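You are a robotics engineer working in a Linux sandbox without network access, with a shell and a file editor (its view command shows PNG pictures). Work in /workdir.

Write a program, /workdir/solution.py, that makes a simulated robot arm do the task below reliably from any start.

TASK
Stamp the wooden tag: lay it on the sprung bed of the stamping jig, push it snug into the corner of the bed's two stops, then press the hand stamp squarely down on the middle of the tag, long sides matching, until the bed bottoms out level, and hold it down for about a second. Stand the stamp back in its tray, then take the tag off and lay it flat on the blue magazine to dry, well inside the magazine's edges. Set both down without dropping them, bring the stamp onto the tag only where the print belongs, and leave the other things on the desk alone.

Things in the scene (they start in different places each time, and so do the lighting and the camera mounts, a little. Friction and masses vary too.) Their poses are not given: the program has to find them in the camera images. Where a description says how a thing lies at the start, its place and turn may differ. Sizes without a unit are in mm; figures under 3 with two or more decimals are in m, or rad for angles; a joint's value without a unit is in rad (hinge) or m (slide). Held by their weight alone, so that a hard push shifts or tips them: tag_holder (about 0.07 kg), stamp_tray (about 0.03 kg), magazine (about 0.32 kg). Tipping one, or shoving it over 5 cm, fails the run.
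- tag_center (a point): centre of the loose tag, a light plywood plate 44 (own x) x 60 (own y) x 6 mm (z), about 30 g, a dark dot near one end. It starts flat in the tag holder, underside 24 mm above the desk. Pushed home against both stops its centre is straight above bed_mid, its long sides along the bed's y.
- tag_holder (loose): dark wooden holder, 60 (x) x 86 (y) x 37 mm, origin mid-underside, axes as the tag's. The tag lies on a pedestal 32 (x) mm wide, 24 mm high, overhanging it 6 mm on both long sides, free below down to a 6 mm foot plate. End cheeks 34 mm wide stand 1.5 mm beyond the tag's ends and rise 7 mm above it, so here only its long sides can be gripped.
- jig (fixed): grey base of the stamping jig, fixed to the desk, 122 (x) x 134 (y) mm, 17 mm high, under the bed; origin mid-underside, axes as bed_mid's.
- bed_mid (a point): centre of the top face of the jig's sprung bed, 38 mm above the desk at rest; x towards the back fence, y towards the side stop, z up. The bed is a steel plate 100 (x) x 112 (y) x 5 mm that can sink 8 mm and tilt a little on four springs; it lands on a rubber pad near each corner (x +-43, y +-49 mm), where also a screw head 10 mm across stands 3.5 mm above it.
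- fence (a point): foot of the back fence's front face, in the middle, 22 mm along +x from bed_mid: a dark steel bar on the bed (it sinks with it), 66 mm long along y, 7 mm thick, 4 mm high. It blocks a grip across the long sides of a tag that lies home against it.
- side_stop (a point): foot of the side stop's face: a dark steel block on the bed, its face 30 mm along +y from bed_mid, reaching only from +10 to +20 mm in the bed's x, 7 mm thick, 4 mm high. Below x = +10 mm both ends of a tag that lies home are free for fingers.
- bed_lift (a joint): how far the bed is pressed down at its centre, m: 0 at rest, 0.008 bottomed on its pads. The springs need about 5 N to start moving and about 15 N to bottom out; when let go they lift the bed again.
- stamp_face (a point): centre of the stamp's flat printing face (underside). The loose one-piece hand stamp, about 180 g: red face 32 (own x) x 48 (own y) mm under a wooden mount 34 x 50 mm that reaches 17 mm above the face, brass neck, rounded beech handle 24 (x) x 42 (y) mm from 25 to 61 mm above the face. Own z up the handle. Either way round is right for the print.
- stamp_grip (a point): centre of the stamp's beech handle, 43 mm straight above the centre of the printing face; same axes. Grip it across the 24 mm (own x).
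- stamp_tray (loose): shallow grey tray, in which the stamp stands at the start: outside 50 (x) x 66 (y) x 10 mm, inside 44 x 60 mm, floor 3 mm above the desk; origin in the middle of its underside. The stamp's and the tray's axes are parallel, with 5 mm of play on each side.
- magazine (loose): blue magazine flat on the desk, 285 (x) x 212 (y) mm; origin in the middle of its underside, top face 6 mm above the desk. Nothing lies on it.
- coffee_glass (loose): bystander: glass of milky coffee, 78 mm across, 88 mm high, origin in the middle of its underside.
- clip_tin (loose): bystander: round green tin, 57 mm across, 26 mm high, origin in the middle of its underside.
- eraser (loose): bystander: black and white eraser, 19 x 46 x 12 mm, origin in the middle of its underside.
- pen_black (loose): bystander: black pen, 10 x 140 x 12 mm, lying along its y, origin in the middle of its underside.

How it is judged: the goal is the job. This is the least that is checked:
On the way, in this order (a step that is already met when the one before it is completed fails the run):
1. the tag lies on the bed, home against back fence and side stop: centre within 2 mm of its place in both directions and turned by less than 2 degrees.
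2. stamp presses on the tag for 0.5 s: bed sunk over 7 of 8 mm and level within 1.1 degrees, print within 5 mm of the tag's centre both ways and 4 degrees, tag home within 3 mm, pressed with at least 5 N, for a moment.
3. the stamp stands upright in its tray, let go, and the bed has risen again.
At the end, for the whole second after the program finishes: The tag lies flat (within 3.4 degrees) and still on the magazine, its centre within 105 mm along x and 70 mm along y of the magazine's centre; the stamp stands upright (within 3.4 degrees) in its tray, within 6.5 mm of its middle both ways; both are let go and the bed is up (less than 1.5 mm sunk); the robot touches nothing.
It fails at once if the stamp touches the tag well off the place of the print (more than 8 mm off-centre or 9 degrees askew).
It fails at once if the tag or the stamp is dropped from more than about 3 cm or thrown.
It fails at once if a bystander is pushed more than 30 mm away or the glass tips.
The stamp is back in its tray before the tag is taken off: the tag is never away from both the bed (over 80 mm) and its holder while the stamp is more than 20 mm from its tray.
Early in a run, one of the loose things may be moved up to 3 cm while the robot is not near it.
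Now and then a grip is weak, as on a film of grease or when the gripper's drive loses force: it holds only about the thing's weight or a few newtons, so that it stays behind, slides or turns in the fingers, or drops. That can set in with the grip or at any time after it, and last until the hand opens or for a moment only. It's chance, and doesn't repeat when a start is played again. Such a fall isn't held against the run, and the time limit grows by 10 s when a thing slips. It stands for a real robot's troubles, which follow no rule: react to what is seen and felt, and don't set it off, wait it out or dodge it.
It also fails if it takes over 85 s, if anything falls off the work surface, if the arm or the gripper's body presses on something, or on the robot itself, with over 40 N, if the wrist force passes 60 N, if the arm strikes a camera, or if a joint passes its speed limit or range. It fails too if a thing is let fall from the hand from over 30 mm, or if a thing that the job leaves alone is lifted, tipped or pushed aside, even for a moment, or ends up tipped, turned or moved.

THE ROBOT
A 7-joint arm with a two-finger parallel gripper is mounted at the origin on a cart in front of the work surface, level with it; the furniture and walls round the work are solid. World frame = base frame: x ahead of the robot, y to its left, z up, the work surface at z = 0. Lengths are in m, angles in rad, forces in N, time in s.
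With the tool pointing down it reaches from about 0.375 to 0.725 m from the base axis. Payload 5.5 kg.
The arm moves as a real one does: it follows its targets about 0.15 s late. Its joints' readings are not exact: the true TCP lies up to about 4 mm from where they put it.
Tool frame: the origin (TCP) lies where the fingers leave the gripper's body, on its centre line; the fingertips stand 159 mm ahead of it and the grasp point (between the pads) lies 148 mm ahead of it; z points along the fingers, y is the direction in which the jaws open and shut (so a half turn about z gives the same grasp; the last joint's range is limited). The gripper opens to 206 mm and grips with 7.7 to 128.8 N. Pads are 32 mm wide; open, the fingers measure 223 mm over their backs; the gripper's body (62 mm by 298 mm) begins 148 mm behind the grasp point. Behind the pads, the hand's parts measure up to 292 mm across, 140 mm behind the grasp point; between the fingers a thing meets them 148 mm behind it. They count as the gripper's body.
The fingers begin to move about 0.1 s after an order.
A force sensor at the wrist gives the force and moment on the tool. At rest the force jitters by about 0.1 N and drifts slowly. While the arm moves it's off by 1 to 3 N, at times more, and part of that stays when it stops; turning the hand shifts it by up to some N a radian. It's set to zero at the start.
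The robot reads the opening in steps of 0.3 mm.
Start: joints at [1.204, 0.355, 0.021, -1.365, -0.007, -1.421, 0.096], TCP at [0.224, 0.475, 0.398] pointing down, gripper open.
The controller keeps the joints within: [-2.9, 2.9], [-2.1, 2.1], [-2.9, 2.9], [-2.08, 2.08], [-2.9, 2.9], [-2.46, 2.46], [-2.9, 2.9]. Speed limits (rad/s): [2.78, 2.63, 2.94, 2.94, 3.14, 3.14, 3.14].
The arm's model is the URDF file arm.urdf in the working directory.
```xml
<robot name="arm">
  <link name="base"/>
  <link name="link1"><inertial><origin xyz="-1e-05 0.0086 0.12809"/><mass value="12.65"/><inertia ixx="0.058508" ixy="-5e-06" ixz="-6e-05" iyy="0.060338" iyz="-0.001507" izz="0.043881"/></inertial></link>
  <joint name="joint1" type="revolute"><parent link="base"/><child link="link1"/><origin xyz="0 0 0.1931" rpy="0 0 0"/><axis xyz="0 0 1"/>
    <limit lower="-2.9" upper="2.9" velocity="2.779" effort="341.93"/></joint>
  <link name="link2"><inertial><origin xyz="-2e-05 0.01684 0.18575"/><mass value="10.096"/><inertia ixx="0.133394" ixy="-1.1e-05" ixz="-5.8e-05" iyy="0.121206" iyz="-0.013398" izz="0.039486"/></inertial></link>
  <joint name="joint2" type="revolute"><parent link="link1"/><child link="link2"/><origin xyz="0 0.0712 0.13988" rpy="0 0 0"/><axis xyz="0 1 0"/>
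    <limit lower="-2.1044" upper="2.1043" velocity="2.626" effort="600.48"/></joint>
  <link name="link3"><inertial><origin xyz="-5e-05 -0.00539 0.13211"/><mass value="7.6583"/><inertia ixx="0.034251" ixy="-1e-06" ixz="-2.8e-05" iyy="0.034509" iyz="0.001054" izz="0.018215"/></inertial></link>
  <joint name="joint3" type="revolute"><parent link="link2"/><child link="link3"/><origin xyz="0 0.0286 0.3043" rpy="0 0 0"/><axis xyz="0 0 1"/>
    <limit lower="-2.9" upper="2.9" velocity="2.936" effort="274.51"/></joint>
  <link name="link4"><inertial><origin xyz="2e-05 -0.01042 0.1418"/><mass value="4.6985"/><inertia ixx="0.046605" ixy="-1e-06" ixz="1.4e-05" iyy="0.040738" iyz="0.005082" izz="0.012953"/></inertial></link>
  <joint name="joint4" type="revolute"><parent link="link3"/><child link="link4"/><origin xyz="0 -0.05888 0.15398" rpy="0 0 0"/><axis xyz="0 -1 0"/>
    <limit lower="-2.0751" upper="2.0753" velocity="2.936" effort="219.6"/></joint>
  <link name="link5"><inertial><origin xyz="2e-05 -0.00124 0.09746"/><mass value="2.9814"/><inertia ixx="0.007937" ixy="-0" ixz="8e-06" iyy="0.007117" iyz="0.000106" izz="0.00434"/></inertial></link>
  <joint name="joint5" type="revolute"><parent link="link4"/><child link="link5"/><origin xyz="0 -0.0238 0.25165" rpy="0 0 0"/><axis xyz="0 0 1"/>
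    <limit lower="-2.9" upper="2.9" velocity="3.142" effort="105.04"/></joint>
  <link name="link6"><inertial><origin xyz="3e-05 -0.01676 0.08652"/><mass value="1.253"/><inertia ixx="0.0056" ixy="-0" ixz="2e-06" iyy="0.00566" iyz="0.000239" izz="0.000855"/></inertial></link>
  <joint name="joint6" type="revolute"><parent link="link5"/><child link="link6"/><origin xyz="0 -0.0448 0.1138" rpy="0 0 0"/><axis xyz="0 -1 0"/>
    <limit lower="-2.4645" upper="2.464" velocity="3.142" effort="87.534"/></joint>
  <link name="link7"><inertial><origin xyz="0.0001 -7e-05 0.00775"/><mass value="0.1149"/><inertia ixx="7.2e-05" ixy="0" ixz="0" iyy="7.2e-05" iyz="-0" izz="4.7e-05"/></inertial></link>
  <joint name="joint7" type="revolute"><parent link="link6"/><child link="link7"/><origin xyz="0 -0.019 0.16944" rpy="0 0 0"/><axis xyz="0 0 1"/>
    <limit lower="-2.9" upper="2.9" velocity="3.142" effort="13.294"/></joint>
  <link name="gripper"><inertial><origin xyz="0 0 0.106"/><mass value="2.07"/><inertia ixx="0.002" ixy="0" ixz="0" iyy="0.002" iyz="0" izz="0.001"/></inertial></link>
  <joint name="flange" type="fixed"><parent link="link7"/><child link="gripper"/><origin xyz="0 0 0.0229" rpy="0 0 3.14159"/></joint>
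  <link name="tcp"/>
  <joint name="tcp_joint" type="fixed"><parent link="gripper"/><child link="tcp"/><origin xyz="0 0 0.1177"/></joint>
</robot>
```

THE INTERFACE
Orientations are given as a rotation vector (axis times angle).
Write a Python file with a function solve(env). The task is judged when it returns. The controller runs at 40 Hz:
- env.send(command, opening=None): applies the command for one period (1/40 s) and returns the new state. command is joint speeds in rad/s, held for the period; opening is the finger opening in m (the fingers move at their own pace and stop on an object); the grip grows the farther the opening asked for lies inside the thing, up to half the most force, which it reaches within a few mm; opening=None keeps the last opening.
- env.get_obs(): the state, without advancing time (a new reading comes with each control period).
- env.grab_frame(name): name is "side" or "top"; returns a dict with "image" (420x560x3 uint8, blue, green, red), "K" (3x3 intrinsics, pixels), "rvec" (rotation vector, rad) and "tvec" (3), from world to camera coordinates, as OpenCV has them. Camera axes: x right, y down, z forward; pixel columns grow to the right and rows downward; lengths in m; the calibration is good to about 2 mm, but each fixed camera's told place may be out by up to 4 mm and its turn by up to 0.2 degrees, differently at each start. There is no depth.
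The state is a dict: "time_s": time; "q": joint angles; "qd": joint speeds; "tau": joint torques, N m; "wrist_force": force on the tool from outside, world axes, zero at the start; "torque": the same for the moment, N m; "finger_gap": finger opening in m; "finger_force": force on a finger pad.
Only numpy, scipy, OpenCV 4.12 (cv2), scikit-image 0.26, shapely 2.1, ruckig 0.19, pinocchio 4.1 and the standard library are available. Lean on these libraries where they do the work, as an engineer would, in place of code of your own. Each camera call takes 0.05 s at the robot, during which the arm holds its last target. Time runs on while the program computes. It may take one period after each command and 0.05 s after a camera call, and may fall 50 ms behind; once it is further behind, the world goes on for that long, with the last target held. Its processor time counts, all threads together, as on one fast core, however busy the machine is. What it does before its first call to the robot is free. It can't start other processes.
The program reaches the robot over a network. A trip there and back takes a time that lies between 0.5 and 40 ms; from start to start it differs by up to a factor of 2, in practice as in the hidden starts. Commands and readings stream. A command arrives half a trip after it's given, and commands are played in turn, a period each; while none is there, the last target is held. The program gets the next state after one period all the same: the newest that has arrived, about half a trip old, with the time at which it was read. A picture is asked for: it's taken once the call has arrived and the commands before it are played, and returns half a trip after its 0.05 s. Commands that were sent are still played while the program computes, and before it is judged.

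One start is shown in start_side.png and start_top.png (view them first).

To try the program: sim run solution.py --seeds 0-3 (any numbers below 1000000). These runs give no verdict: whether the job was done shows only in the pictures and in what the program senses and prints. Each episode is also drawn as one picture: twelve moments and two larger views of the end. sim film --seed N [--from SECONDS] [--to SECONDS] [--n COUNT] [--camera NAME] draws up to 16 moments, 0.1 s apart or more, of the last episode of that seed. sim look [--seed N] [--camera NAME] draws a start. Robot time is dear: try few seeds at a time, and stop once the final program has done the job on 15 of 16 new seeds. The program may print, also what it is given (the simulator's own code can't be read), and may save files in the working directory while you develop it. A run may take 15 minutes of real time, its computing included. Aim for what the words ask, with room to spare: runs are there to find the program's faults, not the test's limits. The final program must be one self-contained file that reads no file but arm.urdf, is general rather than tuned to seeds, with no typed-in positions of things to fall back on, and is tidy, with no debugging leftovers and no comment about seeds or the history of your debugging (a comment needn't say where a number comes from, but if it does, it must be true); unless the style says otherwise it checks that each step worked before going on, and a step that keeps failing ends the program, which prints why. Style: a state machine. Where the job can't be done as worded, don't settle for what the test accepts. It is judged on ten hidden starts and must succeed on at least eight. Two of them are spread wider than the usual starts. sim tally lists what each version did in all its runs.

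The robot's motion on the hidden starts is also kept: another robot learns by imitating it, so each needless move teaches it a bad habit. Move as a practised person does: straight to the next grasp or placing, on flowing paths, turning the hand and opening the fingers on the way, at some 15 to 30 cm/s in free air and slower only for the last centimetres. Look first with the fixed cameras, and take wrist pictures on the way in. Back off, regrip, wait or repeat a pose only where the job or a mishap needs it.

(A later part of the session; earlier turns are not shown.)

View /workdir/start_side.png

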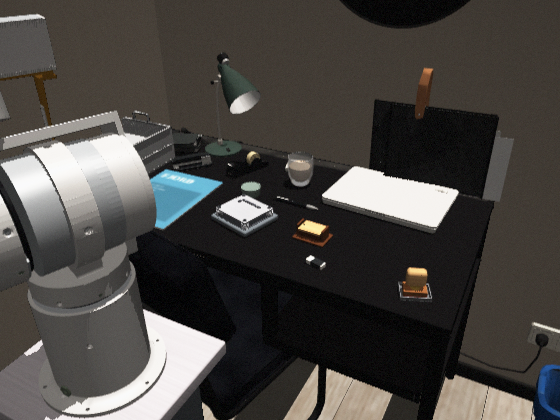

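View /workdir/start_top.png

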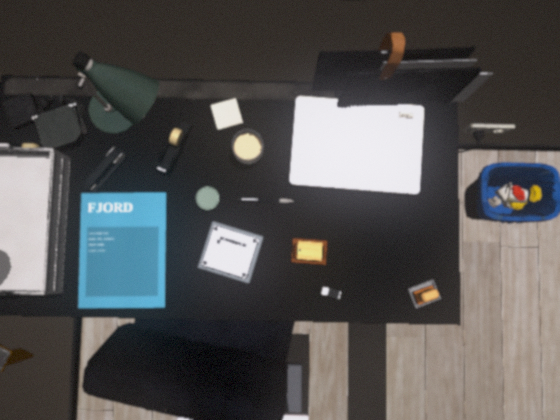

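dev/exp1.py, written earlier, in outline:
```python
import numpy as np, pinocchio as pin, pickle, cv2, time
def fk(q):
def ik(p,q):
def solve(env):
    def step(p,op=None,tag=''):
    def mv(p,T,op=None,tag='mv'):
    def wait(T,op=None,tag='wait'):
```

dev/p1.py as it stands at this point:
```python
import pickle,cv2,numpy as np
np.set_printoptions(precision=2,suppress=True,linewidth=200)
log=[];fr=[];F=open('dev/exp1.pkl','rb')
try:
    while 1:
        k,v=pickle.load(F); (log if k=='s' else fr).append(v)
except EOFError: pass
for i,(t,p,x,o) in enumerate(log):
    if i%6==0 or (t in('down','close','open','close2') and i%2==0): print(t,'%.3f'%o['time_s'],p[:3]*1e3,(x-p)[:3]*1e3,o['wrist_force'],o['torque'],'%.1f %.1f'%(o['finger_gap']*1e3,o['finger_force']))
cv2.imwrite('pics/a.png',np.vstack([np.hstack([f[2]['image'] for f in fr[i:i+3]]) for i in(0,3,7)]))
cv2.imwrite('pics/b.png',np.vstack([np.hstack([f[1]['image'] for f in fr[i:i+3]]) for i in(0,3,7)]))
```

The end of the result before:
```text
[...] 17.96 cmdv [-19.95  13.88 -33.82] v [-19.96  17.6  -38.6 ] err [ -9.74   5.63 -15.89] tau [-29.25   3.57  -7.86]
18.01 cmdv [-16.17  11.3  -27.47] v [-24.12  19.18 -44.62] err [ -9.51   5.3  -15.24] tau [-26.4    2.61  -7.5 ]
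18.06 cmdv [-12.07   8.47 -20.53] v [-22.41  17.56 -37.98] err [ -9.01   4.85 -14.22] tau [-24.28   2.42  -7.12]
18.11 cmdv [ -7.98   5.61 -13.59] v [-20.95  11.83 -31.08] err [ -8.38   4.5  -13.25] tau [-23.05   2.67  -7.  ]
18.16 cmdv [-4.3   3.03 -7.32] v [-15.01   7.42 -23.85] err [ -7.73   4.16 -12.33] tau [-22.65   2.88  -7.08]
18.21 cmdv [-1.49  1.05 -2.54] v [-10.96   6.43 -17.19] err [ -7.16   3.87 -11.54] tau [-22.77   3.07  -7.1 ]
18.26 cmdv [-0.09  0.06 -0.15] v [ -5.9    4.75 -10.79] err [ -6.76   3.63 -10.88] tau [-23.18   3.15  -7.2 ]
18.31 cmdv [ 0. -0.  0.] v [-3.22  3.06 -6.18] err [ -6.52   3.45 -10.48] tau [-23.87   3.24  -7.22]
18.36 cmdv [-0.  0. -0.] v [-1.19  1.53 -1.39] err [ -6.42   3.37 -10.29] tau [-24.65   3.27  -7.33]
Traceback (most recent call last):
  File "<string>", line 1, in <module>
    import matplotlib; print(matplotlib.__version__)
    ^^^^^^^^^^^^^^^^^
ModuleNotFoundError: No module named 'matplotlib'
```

```bash
cd /workdir; cat > dev/vis.py <<'E'
import itertools
import cv2, numpy as np
from scipy.spatial import ConvexHull
from scipy.spatial.transform import Rotation
MM=1e-3
def frame(x=0.,y=0.,z=0.,yaw=0.):
    T=np.eye(4); c,s=np.cos(yaw),np.sin(yaw); T[:2,:2]=[[c,-s],[s,c]]; T[:3,3]=x,y,z; return T
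def apply(T,P): return P@T[:3,:3].T+T[:3,3]
def yaw_of(T): return np.arctan2(T[1,0],T[0,0])
def box(x,y,z,material=None):
    span=[s if isinstance(s,tuple) else (-s/2,s/2) for s in (x,y,z)]
    return np.array(list(itertools.product(*span)),float)*MM,material
class Shape:
    def __init__(self,*parts,step=3*MM):
        pts,dirs,self.planes=[],[],[]
        for v,material in parts:
            self.planes.append(np.unique(ConvexHull(v).equations.round(7),axis=0))
            for i,bit in itertools.product(range(8),(1,2,4)):
                if not i&bit:
                    d=v[i|bit]-v[i]; L=np.linalg.norm(d); n=int(L/step)
                    if n<2: continue
                    pts.append(v[i]+np.outer((np.arange(n)+.5)/n,d)); dirs.append(np.tile(d/L,(n,1)))
        self.pts,self.dirs=np.vstack(pts),np.vstack(dirs)
    def hides(self,T,eye,P):
        inv=np.linalg.inv(T); P=apply(inv,P); D=apply(inv,eye)-P
        hid=np.zeros(len(P),bool)
        for pl in self.planes:
            out=P@pl[:,:3].T+pl[:,3]+.3*MM; rate=D@pl[:,:3].T+1e-12
            t=-out/rate
            hid|=np.where(rate<0,t,0).max(1)<np.where(rate>0,t,1).min(1)
        return hid
class View:
    def __init__(self,f):
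        self.image=cv2.GaussianBlur(f['image'].astype(np.float32),(0,0),.6)
        self.K=f['K']; self.R=cv2.Rodrigues(f['rvec'])[0]; self.eye=-self.R.T@f['tvec']
    def project(self,P):
        p=(P-self.eye)@(self.K@self.R).T; return p[...,:2]/p[...,2:]
    def lift(self,uv,z):
        r=np.c_[uv,np.ones(len(uv))]@np.linalg.inv(self.K@self.R).T
        return self.eye+r*((z-self.eye[2])/r[:,2:])
    def sample(self,uv):
        uv=uv.astype(np.float32); return cv2.remap(self.image,uv[...,0],uv[...,1],cv2.INTER_CUBIC,borderMode=cv2.BORDER_REPLICATE)
def nudge(T,twist):
    D=np.eye(4); D[:3,:3]=cv2.Rodrigues(twist[3:])[0]; D[:3,3]=twist[:3]; return T@D
SUB=3
def fit(views,shape,T,moves,others=(),rounds=(1,.4,.15),power=.5):
    """moves: rows of twists in the shape's frame, the search reach."""
    moves=np.array(moves,float)
    n=len(moves); k={1:15,2:15,3:9,4:5}.get(n,3)
    grid=np.array(list(itertools.product(np.linspace(-1,1,k),repeat=n)),np.float32)
    for reach in rounds:
        rows,slopes=[],[]
        for v in views:
            P=apply(T,shape.pts)
            seen=~shape.hides(T,v.eye,P)
            for s,To in others: seen&=~s.hides(To,v.eye,P)
            if seen.sum()<8: continue
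            p,d=shape.pts[seen],shape.dirs[seen]
            uv=v.project(P[seen]); tan=v.project(apply(T,p+d*MM))-uv
            L=np.linalg.norm(tan,axis=1); nor=tan[:,::-1]*[1,-1]/L[:,None]
            slopes.append(np.stack([((v.project(apply(nudge(T,m*.01),p))-uv)*nor).sum(1)*100*reach for m in moves]))
            rows.append((v,uv,nor,L/L.max()))
        if not rows: return T,0.
        J=np.hstack(slopes).astype(np.float32)*SUB
        half=int(min(np.abs(J).sum(0).max(),30*SUB))+2*SUB
        off=np.arange(-half-1,half+2)/SUB
        prof=[]
        for v,uv,nor,w in rows:
            c=v.sample(uv[:,None]+off[:,None]*nor[:,None])
            g=np.linalg.norm(c[:,2:]-c[:,:-2],axis=2)*SUB/2
            prof.append(w[:,None]*(g+4)**power)
        prof=np.vstack(prof).astype(np.float32)
        idx=np.tile(np.arange(len(prof),dtype=np.float32),(len(grid),1))
        best=np.zeros(n,np.float32); scale=1
        for _ in range(2 if k>5 else 4):
            cand=best+grid*np.float32(scale)
            sc=cv2.remap(prof,cand@J+np.float32(half),idx,cv2.INTER_LINEAR,borderMode=cv2.BORDER_REPLICATE).sum(1)
            best=cand[sc.argmax()]; scale*=1.2/(k-1)
        T=nudge(T,best@moves*reach)
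    return T,sc.max()/sum(r[3].sum() for r in rows)
def planar(d,a): return [[d,0,0,0,0,0],[0,d,0,0,0,0],[0,0,0,0,0,a]]
TAG=Shape(box(44,60,(0,6),'light'),step=2*MM)
HOLDER=Shape(box(60,86,(0,6)),box(32,63,(6,24)),box(34,(31.5,37),(6,37)),box(34,(-37,-31.5),(6,37)))
STAMP=Shape(box(32,48,(0,4),'red'),box(34,50,(4,17),'dark'),box(21,39,(27,59.5),'light'))
TRAY=Shape(box(50,66,(0,3)),box((22,25),66,(3,10)),box((-25,-22),66,(3,10)),box(44,(30,33),(3,10)),box(44,(-33,-30),(3,10)))
JIG=Shape(box(122,134,(0,17)),box(100,112,(33,38)),box((22,29),66,(38,42)),box((10,20),(30,37),(38,42)),step=4*MM)
def draw(v,items,c,size=(70,70),k=6):
    u=v.project(c).round().astype(int); x0,y0=max(0,u[0]-size[0]//2),max(0,u[1]-size[1]//2)
    src=np.pad(v.raw,((0,200),(0,200),(0,0)))
    im=cv2.resize(np.uint8(255*(src[y0:y0+size[1],x0:x0+size[0]]/255)**.7),None,fx=k,fy=k,interpolation=cv2.INTER_NEAREST)
    for s,T in items:
        P=apply(T,s.pts); seen=np.ones(len(P),bool)
        for s2,T2 in items: seen&=~s2.hides(T2,v.eye,P)
        for p in v.project(P[seen]): cv2.circle(im,tuple(((p-[x0,y0]+.5)*k).astype(int).tolist()),1,(0,255,0),-1)
    return im
E
cat > dev/t1.py <<'E'
import sys,pickle,time; sys.path.insert(0,'dev'); from vis import *
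np.set_printoptions(precision=1,suppress=True,linewidth=200)
def blobs(v,mask,z,lo,hi):
    out=[]
    for c in cv2.findContours(mask.astype('u1'),cv2.RETR_EXTERNAL,cv2.CHAIN_APPROX_NONE)[0]:
        if len(c)<20: continue
        (x,y),(w,h),a=cv2.minAreaRect(v.lift(c[:,0],z)[:,:2].astype('f4'))
        a=np.radians(a)
        if w>h: w,h,a=h,w,a+np.pi/2
        a=(a+np.pi/2)%np.pi-np.pi/2
        if .38<np.hypot(x,y)<.78 and lo<w*h*1e6<hi: out.append((w*h,x,y,a,w,h))
    return sorted(out)
rows=[]
for s in range(12):
    d=pickle.load(open(f'dev/seed{s}.pkl','rb'))
    vt,vs=View(d['top'][0]),View(d['side'][0]); vt.raw=d['top'][0]['image']; vs.raw=d['side'][0]['image']
    b,g,r=cv2.split(vt.image)
    w=blobs(vt,(r-b>30)&(r-b>.36*r),.02,1000,9000)
    j=blobs(vt,(np.minimum(b,r)>70)&(np.abs(r-b)<.25*b),.017,11000,22000)
    print(s,[np.array(x[4:])*1e3 for x in w+j])
    ims=[]
    for name,sh,bl,z in(('tag',TAG,w[-1],.024),('stamp',STAMP,w[0],.003),('tray',TRAY,w[0],0),('jig',JIG,j[0],0)):
        T0=frame(bl[1],bl[2],z,bl[3]); t=time.process_time()
        oth=[(STAMP,Tp)] if name=='tray' else []
        T,sc=fit([vt],sh,T0,planar(.008,.12),oth,power=1 if name=='tag' else .5); t=time.process_time()-t
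        T2,sc2=fit([vs],sh,T,planar(.012,.05),oth,power=1 if name=='tag' else .5); Tp=T
        print('  ',name,T[:2,3]*1e3,'%.1f'%np.degrees(yaw_of(T)),'side-top',(T2-T)[:2,3]*1e3,'%.2f'%np.degrees(yaw_of(T2)-yaw_of(T)),'sc %.1f %.1f t %.3f'%(sc,sc2,t))
        if name!='tray': ims+=[draw(vt,[(sh,T)],T[:3,3]+[0,0,.02],k=4),draw(vs,[(sh,T2)],T[:3,3]+[0,0,.02],k=4)]
    rows.append(np.hstack(ims))
cv2.imwrite('pics/a.png',np.vstack(rows[:6]))
E
python dev/t1.py
```

View /workdir/pics/a.png

```text
0 [array([32.9, 52.4]), array([66.3, 78. ]), array([61.7, 90.8]), array([ 61.8, 221.9]), array([126.3, 138.7])]
   tag [ 516.  -417.4] 10.6 side-top [-11.9   0.8] 0.49 sc 72.1 115.8 t 0.018
   stamp [ 502.1 -250. ] -22.5 side-top [-11.7  -0.5] -1.77 sc 6.0 7.3 t 0.007
   tray [ 501.4 -245.3] -24.4 side-top [-11.3  -3.1] 0.46 sc 7.0 6.7 t 0.014
   jig [255.3 357.5] 90.2 side-top [12.9  8.7] 2.56 sc 3.7 2.8 t 0.016
1 [array([30.9, 59.9]), array([42.1, 67. ]), array([61.4, 87.4]), array([124.5, 136.3])]
   tag [ 499.  -215.2] -44.7 side-top [ 4.  -8.1] -0.95 sc 81.9 99.7 t 0.007
   stamp [ 429.9 -363.2] -1.4 side-top [-5.  -8.9] 3.34 sc 5.9 7.3 t 0.007
   tray [ 421.  -362.3] -0.8 side-top [ 8.9 -7.5] 1.07 sc 6.9 6.8 t 0.010
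   jig [493.1 -48.3] 8.7 side-top [ 0.4 -8.6] 1.15 sc 6.6 8.0 t 0.015
2 [array([34.2, 55.3]), array([65.5, 79.4]), array([61. , 93.8]), array([126.3, 136.2]), array([ 79.6, 234.5])]
   tag [ 501.4 -457.3] -2.2 side-top [0.2 5.1] -0.02 sc 82.9 124.1 t 0.007
   stamp [ 500.5 -291.4] -19.4 side-top [-1.4  5.1] -3.20 sc 6.1 7.8 t 0.007
   tray [ 501.4 -289.9] -23.7 side-top [-0.5  3. ] 2.47 sc 6.7 7.3 t 0.013
   jig [507.4 -85.2] -9.8 side-top [0.1 8.2] -0.25 sc 6.9 8.1 t 0.014
3 [array([30.6, 50.7]), array([63.2, 78.2]), array([62.2, 92. ]), array([125.7, 137.6])]
   tag [ 487.  -473.8] -19.1 side-top [0.3 3.6] 0.96 sc 70.7 105.1 t 0.006
   stamp [ 592.1 -239.2] 13.6 side-top [5.7 4. ] 0.55 sc 6.4 7.9 t 0.007
   tray [ 599.5 -235.4] 12.5 side-top [7.  3.7] 0.31 sc 8.0 8.2 t 0.011
   jig [493.2 -56.7] 7.1 side-top [-1.5  1. ] -0.11 sc 6.9 8.3 t 0.014
4 [array([32.7, 56.8]), array([39. , 63.8]), array([62.8, 91.3]), array([126. , 138.1])]
   tag [ 422.9 -380.4] -7.1 side-top [ 0.4 -4. ] 1.71 sc 74.4 107.5 t 0.007
   stamp [ 589.9 -304.7] 17.7 side-top [ 4.6 -1.7] -2.25 sc 6.1 7.2 t 0.008
   tray [ 598.9 -300.1] 18.6 side-top [-3.6 -5.2] -2.95 sc 7.5 6.8 t 0.013
   jig [532. -28.] 15.6 side-top [-2.4 -4.3] 0.93 sc 7.2 8.7 t 0.015
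5 [array([32.1, 50.2]), array([59.1, 75.6]), array([62.5, 92.7]), array([125.3, 137.4])]
   tag [ 554.9 -435.9] 4.4 side-top [ 3.  -0.2] 0.41 sc 76.4 120.2 t 0.006
   stamp [ 592.4 -183. ] 15.9 side-top [7.8 2.2] 3.30 sc 6.3 7.5 t 0.007
   tray [ 603.3 -181.2] 15.9 side-top [8.4 1.9] -0.40 sc 7.3 8.3 t 0.011
   jig [528.8  94.6] -7.4 side-top [1.1 1.5] 0.34 sc 7.7 8.4 t 0.015
6 [array([33.1, 60.4]), array([45.1, 67.7]), array([61.9, 87.5]), array([119.4, 126.6]), array([128.5, 140.9])]
   tag [ 591.5 -300.6] 33.9 side-top [4.1 3.8] -0.43 sc 70.7 107.1 t 0.007
   stamp [ 552.2 -426.1] 6.1 side-top [1.3 3.2] 0.01 sc 6.2 7.8 t 0.008
   tray [ 549.7 -428.3] 6.2 side-top [2.6 4.5] -1.13 sc 6.9 7.5 t 0.014
   jig [313.6 321.9] 0.1 side-top [20.9 -1.7] -3.77 sc 4.6 2.9 t 0.015
7 [array([30.8, 47.8]), array([30.8, 52.9]), array([63.2, 88.3]), array([125.4, 137.1])]
   tag [ 613.9 -124.8] -7.2 side-top [-3.4  3.9] 1.85 sc 77.4 96.1 t 0.007
   stamp [278.5 538.6] 17.1 side-top [-11.1  13.8] 0.26 sc 3.2 4.2 t 0.007
   tray [287.8 552.4] 16.4 side-top [ 9.4 -7.6] -2.49 sc 2.6 3.1 t 0.012
   jig [499.1 -50.9] -9.2 side-top [-5.3  2.2] 0.85 sc 6.8 8.4 t 0.016
8 [array([33.6, 60.4]), array([62.8, 74.4]), array([64.5, 89. ]), array([125.8, 137.6])]
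   tag [ 525.6 -108.5] -5.9 side-top [ 1.2 -4.8] 1.22 sc 75.0 96.8 t 0.007
   stamp [ 512.2 -384.9] 18.2 side-top [ 0.2 -5.8] 1.64 sc 6.7 7.7 t 0.007
   tray [ 512.2 -382.1] 20.4 side-top [-1.6 -7. ] -1.03 sc 7.6 7.4 t 0.012
   jig [533.1  58.3] 13.1 side-top [-2.1 -6.2] 1.45 sc 7.8 8.3 t 0.015
9 [array([34. , 56.3]), array([67.1, 78.5]), array([61.9, 88. ]), array([124.8, 137.2])]
   tag [535.5 -93.9] -11.5 side-top [-12.9   1.2] -0.32 sc 78.9 83.7 t 0.007
   stamp [ 504.5 -383.8] 0.6 side-top [-15.    1.7] 3.46 sc 6.4 7.2 t 0.007
   tray [ 500.2 -383.8] 0.1 side-top [-12.    1.4] 3.22 sc 7.3 6.7 t 0.014
   jig [530.5  80.4] -10.8 side-top [-14.5  -1.2] -0.85 sc 7.6 7.7 t 0.014
10 [array([32.1, 49.4]), array([54.1, 71.5]), array([63. , 87.6]), array([ 51.6, 230.7]), array([125.9, 138.1]), array([ 79.3, 246.6])]
   tag [ 535.6 -361.6] -33.7 side-top [-1.9  3.4] 0.08 sc 79.6 82.3 t 0.007
   stamp [ 542.5 -216.3] -6.5 side-top [4.2 2.1] 3.28 sc 6.1 7.0 t 0.007
   tray [ 552.8 -214.4] -6.1 side-top [-5.9  1.3] 0.22 sc 7.0 6.5 t 0.011
   jig [252.7 363.8] 84.9 side-top [8.5 1.4] 5.07 sc 3.7 3.1 t 0.015
11 [array([35.3, 60.5]), array([43.9, 65.5]), array([61.2, 87.5]), array([124.1, 136.7])]
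   tag [ 617.4 -231.5] -5.6 side-top [13.2  6.8] 1.83 sc 85.5 92.2 t 0.007
   stamp [ 448.2 -417. ] 13.4 side-top [11.4  4.7] -1.19 sc 6.3 7.0 t 0.007
   tray [ 451.2 -414.9] 14.3 side-top [9.5 2.4] -0.84 sc 6.5 7.7 t 0.012
   jig [605.7 -77.9] -16.1 side-top [15.2  7.7] 0.32 sc 7.6 7.6 t 0.016
```

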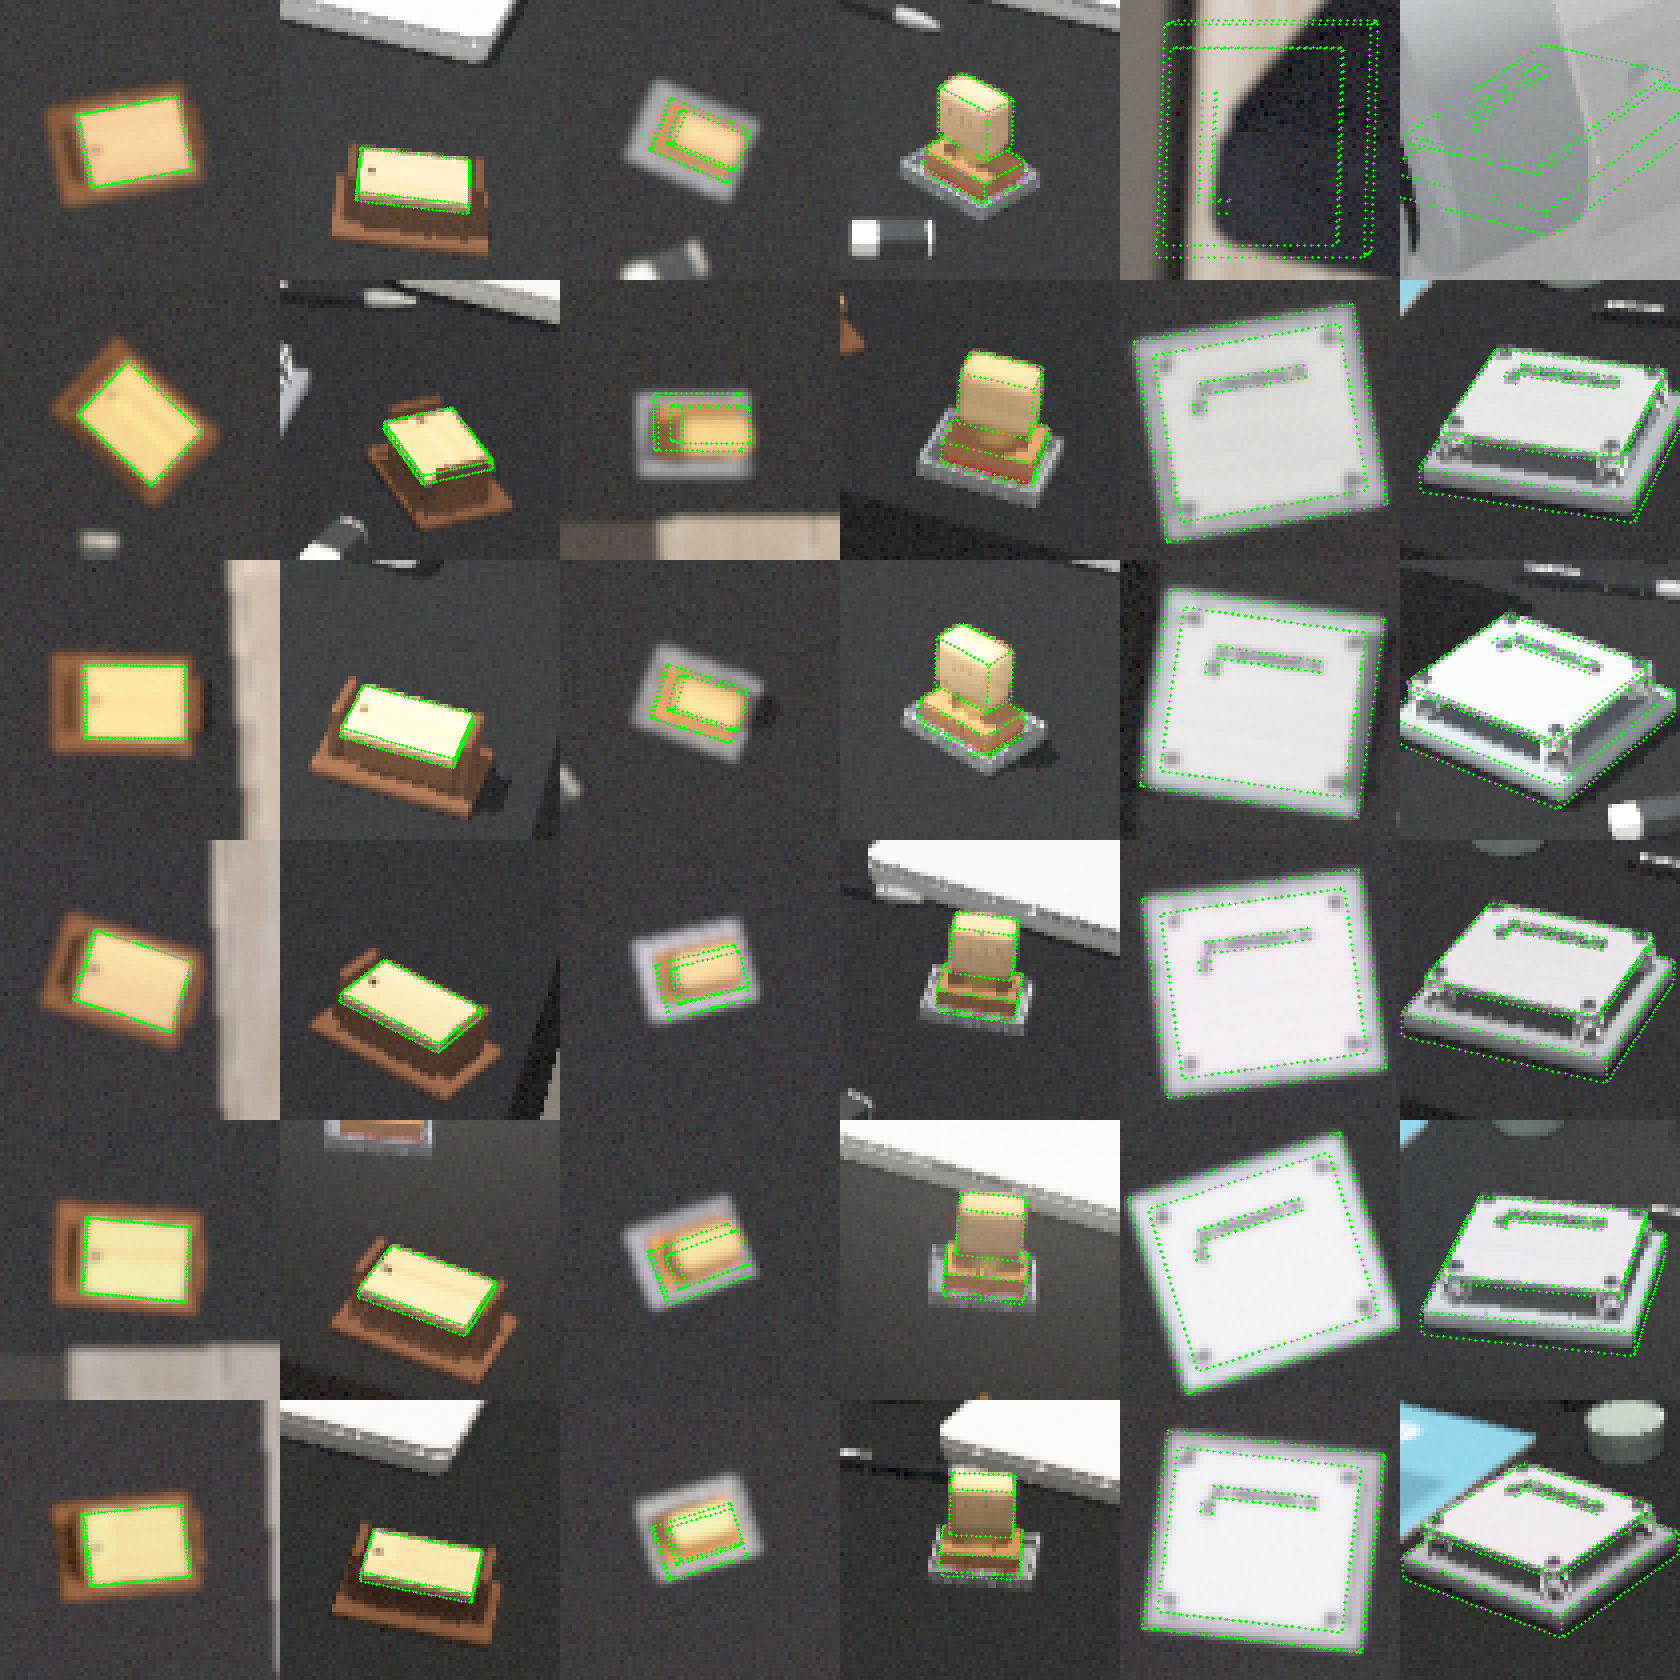

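```bash
cd /workdir; python - <<'E'
s=open('dev/vis.py').read()
s=s.replace("power=.5):","power=.5,mix=np.eye(3)):").replace("g=np.linalg.norm(c[:,2:]-c[:,:-2],axis=2)*SUB/2","g=np.linalg.norm(cv2.transform(c[:,2:]-c[:,:-2],mix),axis=2)*SUB/2")
s+='''
CH=np.array([[-1,0,1],[0,-1,1],[0,.15,0.]])
'''
open('dev/vis.py','w').write(s)
s=open('dev/t1.py').read()
s=s.replace(".38<np.hypot(x,y)<.78","x>.38 and np.hypot(x,y)<.78 and h<1.8*w and abs(y)<.55").replace("power=1 if name=='tag' else .5)","power=1,mix=CH if name=='stamp' else np.eye(3))").replace("    print(s,[np","    print(s)#[np")
s=s.replace("print(s)#[np.array(x[4:])*1e3 for x in w+j])","print(s)")
open('dev/t1.py','w').write(s)
E
python dev/t1.py
cat > dev/t2.py <<'E'
import sys,pickle,time; sys.path.insert(0,'dev'); from vis import *; from exp1 import fk
np.set_printoptions(precision=1,suppress=True,linewidth=200)
fr=[];F=open('dev/exp1.pkl','rb')
try:
    while 1:
        k,v=pickle.load(F)
        if k=='f': fr.append(v)
except EOFError: pass
def fingers(g,t0=8.5,t1=14,pad=75,w=32):
    parts=[]
    for s in(-1,1):
        v,_=box((0,1),w,(0,120)); v[:,0]=s*(g/2+(v[:,0]>0)*np.where(v[:,2]>0,t1,t0)*MM); parts.append((v,None))
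    return Shape(*parts)
V=[]
for o,t,s in fr:
    v=View(s); v.raw=s['image']; V.append((v,frame(*fk(o['q'])),o['finger_gap']))
def run(**k):
    out=[]
    for v,T,g in V:
        R=T[:3,:3].T@v.R.T
        T2,sc=fit([v],fingers(g,**k),T,[np.r_[R[:,0]*.008,0,0,0],np.r_[R[:,1]*.008,0,0,0]],power=1,mix=CH); out.append((T2,sc))
    return out
for t0 in(6,7.5,8.5,10):
    print(t0,[round(np.mean([s for _,s in run(t0=t0,t1=t1)]),1) for t1 in(8.5,12,15,18,21,24)])
print([round(np.mean([s for _,s in run(w=w,t1=18)]),1) for w in(30,31,32,33,34)])
ims=[]
for (v,T,g),(T2,sc) in zip(V,run(t1=18)):
    print(v.project(T2[:3,3])-v.project(T[:3,3]),sc)
    ims.append(draw(v,[(fingers(g,t1=18),T2)],T[:3,3]+[0,0,.045],(70,80),8))
ims=ims[:1]+ims[2:]
cv2.imwrite('pics/a.png',np.vstack([np.hstack(ims[i:i+3]) for i in(0,3,6)]))
E
python dev/t2.py
```

View /workdir/pics/a.png

```text
0
   tag [ 516.  -417.4] 10.6 side-top [-11.9   0.8] 0.49 sc 72.1 115.8 t 0.018
   stamp [ 502.7 -249.3] -22.8 side-top [-12.4  -0.8] -1.70 sc 36.4 37.2 t 0.029
   tray [ 501.4 -245.2] -23.9 side-top [-3.3 -0.4] -0.21 sc 50.7 47.6 t 0.012
   jig [456.5  60.3] 7.3 side-top [-11.2  -3.6] -0.27 sc 60.5 84.1 t 0.016
1
   tag [ 499.  -215.2] -44.7 side-top [ 4.  -8.1] -0.95 sc 81.9 99.7 t 0.007
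   stamp [ 498.7 -208.6] -43.8 side-top [7.9 8.8] -2.01 sc 16.9 15.3 t 0.007
   tray [ 499.6 -219.9] -43.3 side-top [  3.2 -17.2] -4.66 sc 70.4 28.3 t 0.011
   jig [493.1 -48.3] 8.7 side-top [ 1.4 -8.9] 0.02 sc 46.2 74.2 t 0.015
2
   tag [ 501.4 -457.3] -2.2 side-top [0.2 5.1] -0.02 sc 82.9 124.1 t 0.007
   stamp [ 500.2 -291.3] -19.9 side-top [-0.1  5. ] -3.22 sc 39.8 39.5 t 0.007
   tray [ 501.3 -289.9] -22.9 side-top [-0.7  3. ] 2.39 sc 47.0 55.5 t 0.012
   jig [507.4 -85.2] -9.8 side-top [-0.   7.8] -0.90 sc 51.0 76.4 t 0.015
3
   tag [ 487.  -473.8] -19.1 side-top [0.3 3.6] 0.96 sc 70.7 105.1 t 0.006
   stamp [ 599.6 -237.1] 12.3 side-top [-1.9  2.2] 1.07 sc 33.1 36.2 t 0.007
   tray [ 598.4 -235.6] 12.3 side-top [7.1 3.7] 0.41 sc 62.9 66.1 t 0.014
   jig [493.2 -57. ] 6.3 side-top [-1.5  1.5] 1.00 sc 51.7 78.9 t 0.016
4
   tag [ 422.9 -380.4] -7.1 side-top [ 0.4 -4. ] 1.71 sc 74.4 107.5 t 0.008
   stamp [ 597.4 -302.9] 16.6 side-top [-1.6 -3.6] -1.14 sc 38.1 37.7 t 0.007
   tray [ 596.8 -301.2] 17.0 side-top [-2.4 -3.9] -1.13 sc 55.2 49.7 t 0.015
   jig [532. -28.] 15.6 side-top [-2.4 -4.3] 0.93 sc 57.6 85.5 t 0.016
5
   tag [ 554.9 -435.9] 4.4 side-top [ 3.  -0.2] 0.41 sc 76.4 120.2 t 0.008
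   stamp [ 600.  -181.5] 16.4 side-top [1.  1.2] 2.29 sc 37.3 37.5 t 0.007
   tray [ 600.8 -181.9] 15.9 side-top [12.2  3.2] -0.52 sc 55.3 67.5 t 0.013
   jig [528.8  94.6] -7.4 side-top [1.1 1.5] 0.45 sc 62.4 80.9 t 0.016
6
   tag [ 591.5 -300.6] 33.9 side-top [4.1 3.8] -0.43 sc 70.7 107.1 t 0.007
   stamp [ 598.3 -285.4] 38.0 side-top [11.3 20.1] -3.45 sc 15.9 12.3 t 0.007
   tray [ 594.3 -304.7] 32.8 side-top [ 3.5 -2.4] 0.40 sc 63.2 32.1 t 0.011
   jig [ 550.7 -145. ] 2.9 side-top [2.8 4. ] 0.45 sc 60.1 82.7 t 0.015
7
   tag [ 613.9 -124.8] -7.2 side-top [-3.4  3.9] 1.85 sc 77.4 96.1 t 0.007
   stamp [ 415.5 -257.3] -0.1 side-top [-3.   2.1] 2.41 sc 36.2 31.2 t 0.007
   tray [ 419.6 -257.1] 2.3 side-top [13.1  4.9] -0.62 sc 51.0 50.3 t 0.014
   jig [499.1 -50.9] -9.2 side-top [-4.8  2.2] 0.23 sc 50.1 81.8 t 0.016
8
   tag [ 525.6 -108.5] -5.9 side-top [ 1.2 -4.8] 1.22 sc 75.0 96.8 t 0.007
   stamp [ 512.2 -386.7] 19.0 side-top [ 1.3 -3.7] -0.46 sc 37.0 40.1 t 0.008
   tray [ 512.3 -382.1] 20.3 side-top [-1.9 -7.1] -1.16 sc 60.5 60.8 t 0.013
   jig [532.6  57.9] 13.3 side-top [-2.1 -6.2] 0.84 sc 63.4 80.3 t 0.016
9
   tag [535.5 -93.9] -11.5 side-top [-12.9   1.2] -0.32 sc 78.9 83.7 t 0.008
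   stamp [ 504.5 -384.1] 0.6 side-top [-13.8   2.1] 3.39 sc 34.4 33.2 t 0.007
   tray [ 500.2 -383.8] 0.1 side-top [-3.  3.] 2.85 sc 55.5 50.8 t 0.016
   jig [530.5  80.4] -10.8 side-top [-14.3  -1.3] -0.45 sc 61.2 72.2 t 0.016
10
   tag [ 535.6 -361.6] -33.7 side-top [-1.9  3.4] 0.08 sc 79.6 82.3 t 0.007
   stamp [ 550.4 -216.7] -5.0 side-top [-2.3  2.8] 2.63 sc 37.0 36.0 t 0.007
   tray [ 550.8 -214.5] -8.8 side-top [-3.8  1. ] 2.40 sc 53.4 43.9 t 0.014
   jig [514.7  63.4] 7.2 side-top [-3.4  2.6] 1.05 sc 51.8 58.9 t 0.017
11
   tag [ 617.4 -231.5] -5.6 side-top [13.2  6.8] 1.83 sc 85.5 92.2 t 0.007
   stamp [ 447.2 -417.8] 12.0 side-top [12.9  5.5] -0.15 sc 39.3 40.0 t 0.008
   tray [ 451.1 -415.6] 13.6 side-top [9.8 3.3] 0.66 sc 43.6 66.3 t 0.012
   jig [605.7 -77.9] -16.1 side-top [14.2  7.6] 0.74 sc 59.9 65.5 t 0.016
6 [np.float64(31.8), np.float64(33.2), np.float64(32.5), np.float64(30.1), np.float64(28.2), np.float64(26.9)]
7.5 [np.float64(32.2), np.float64(33.6), np.float64(32.2), np.float64(29.7), np.float64(27.7), np.float64(26.2)]
8.5 [np.float64(32.2), np.float64(33.5), np.float64(31.8), np.float64(29.1), np.float64(27.1), np.float64(25.8)]
10 [np.float64(31.5), np.float64(32.7), np.float64(30.3), np.float64(28.0), np.float64(26.6), np.float64(25.5)]
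[np.float64(30.6), np.float64(30.0), np.float64(29.1), np.float64(26.8), np.float64(26.0)]
[-2.4  1.7] 36.77099545142841
[-2.6  3.9] 26.78644817309981
[-2.4  1.6] 25.34244457930394
[-2.4  1.4] 31.93964831139119
[-2.6 -5.6] 30.614635006466
[-2.4 -5.5] 36.34421685049064
[-3.  -5.5] 30.83667063019239
[-2.2 -5. ] 23.041196475747586
[-2.  -5.9] 21.548084557280035
[-2.5 -5.6] 27.623478076993326
```

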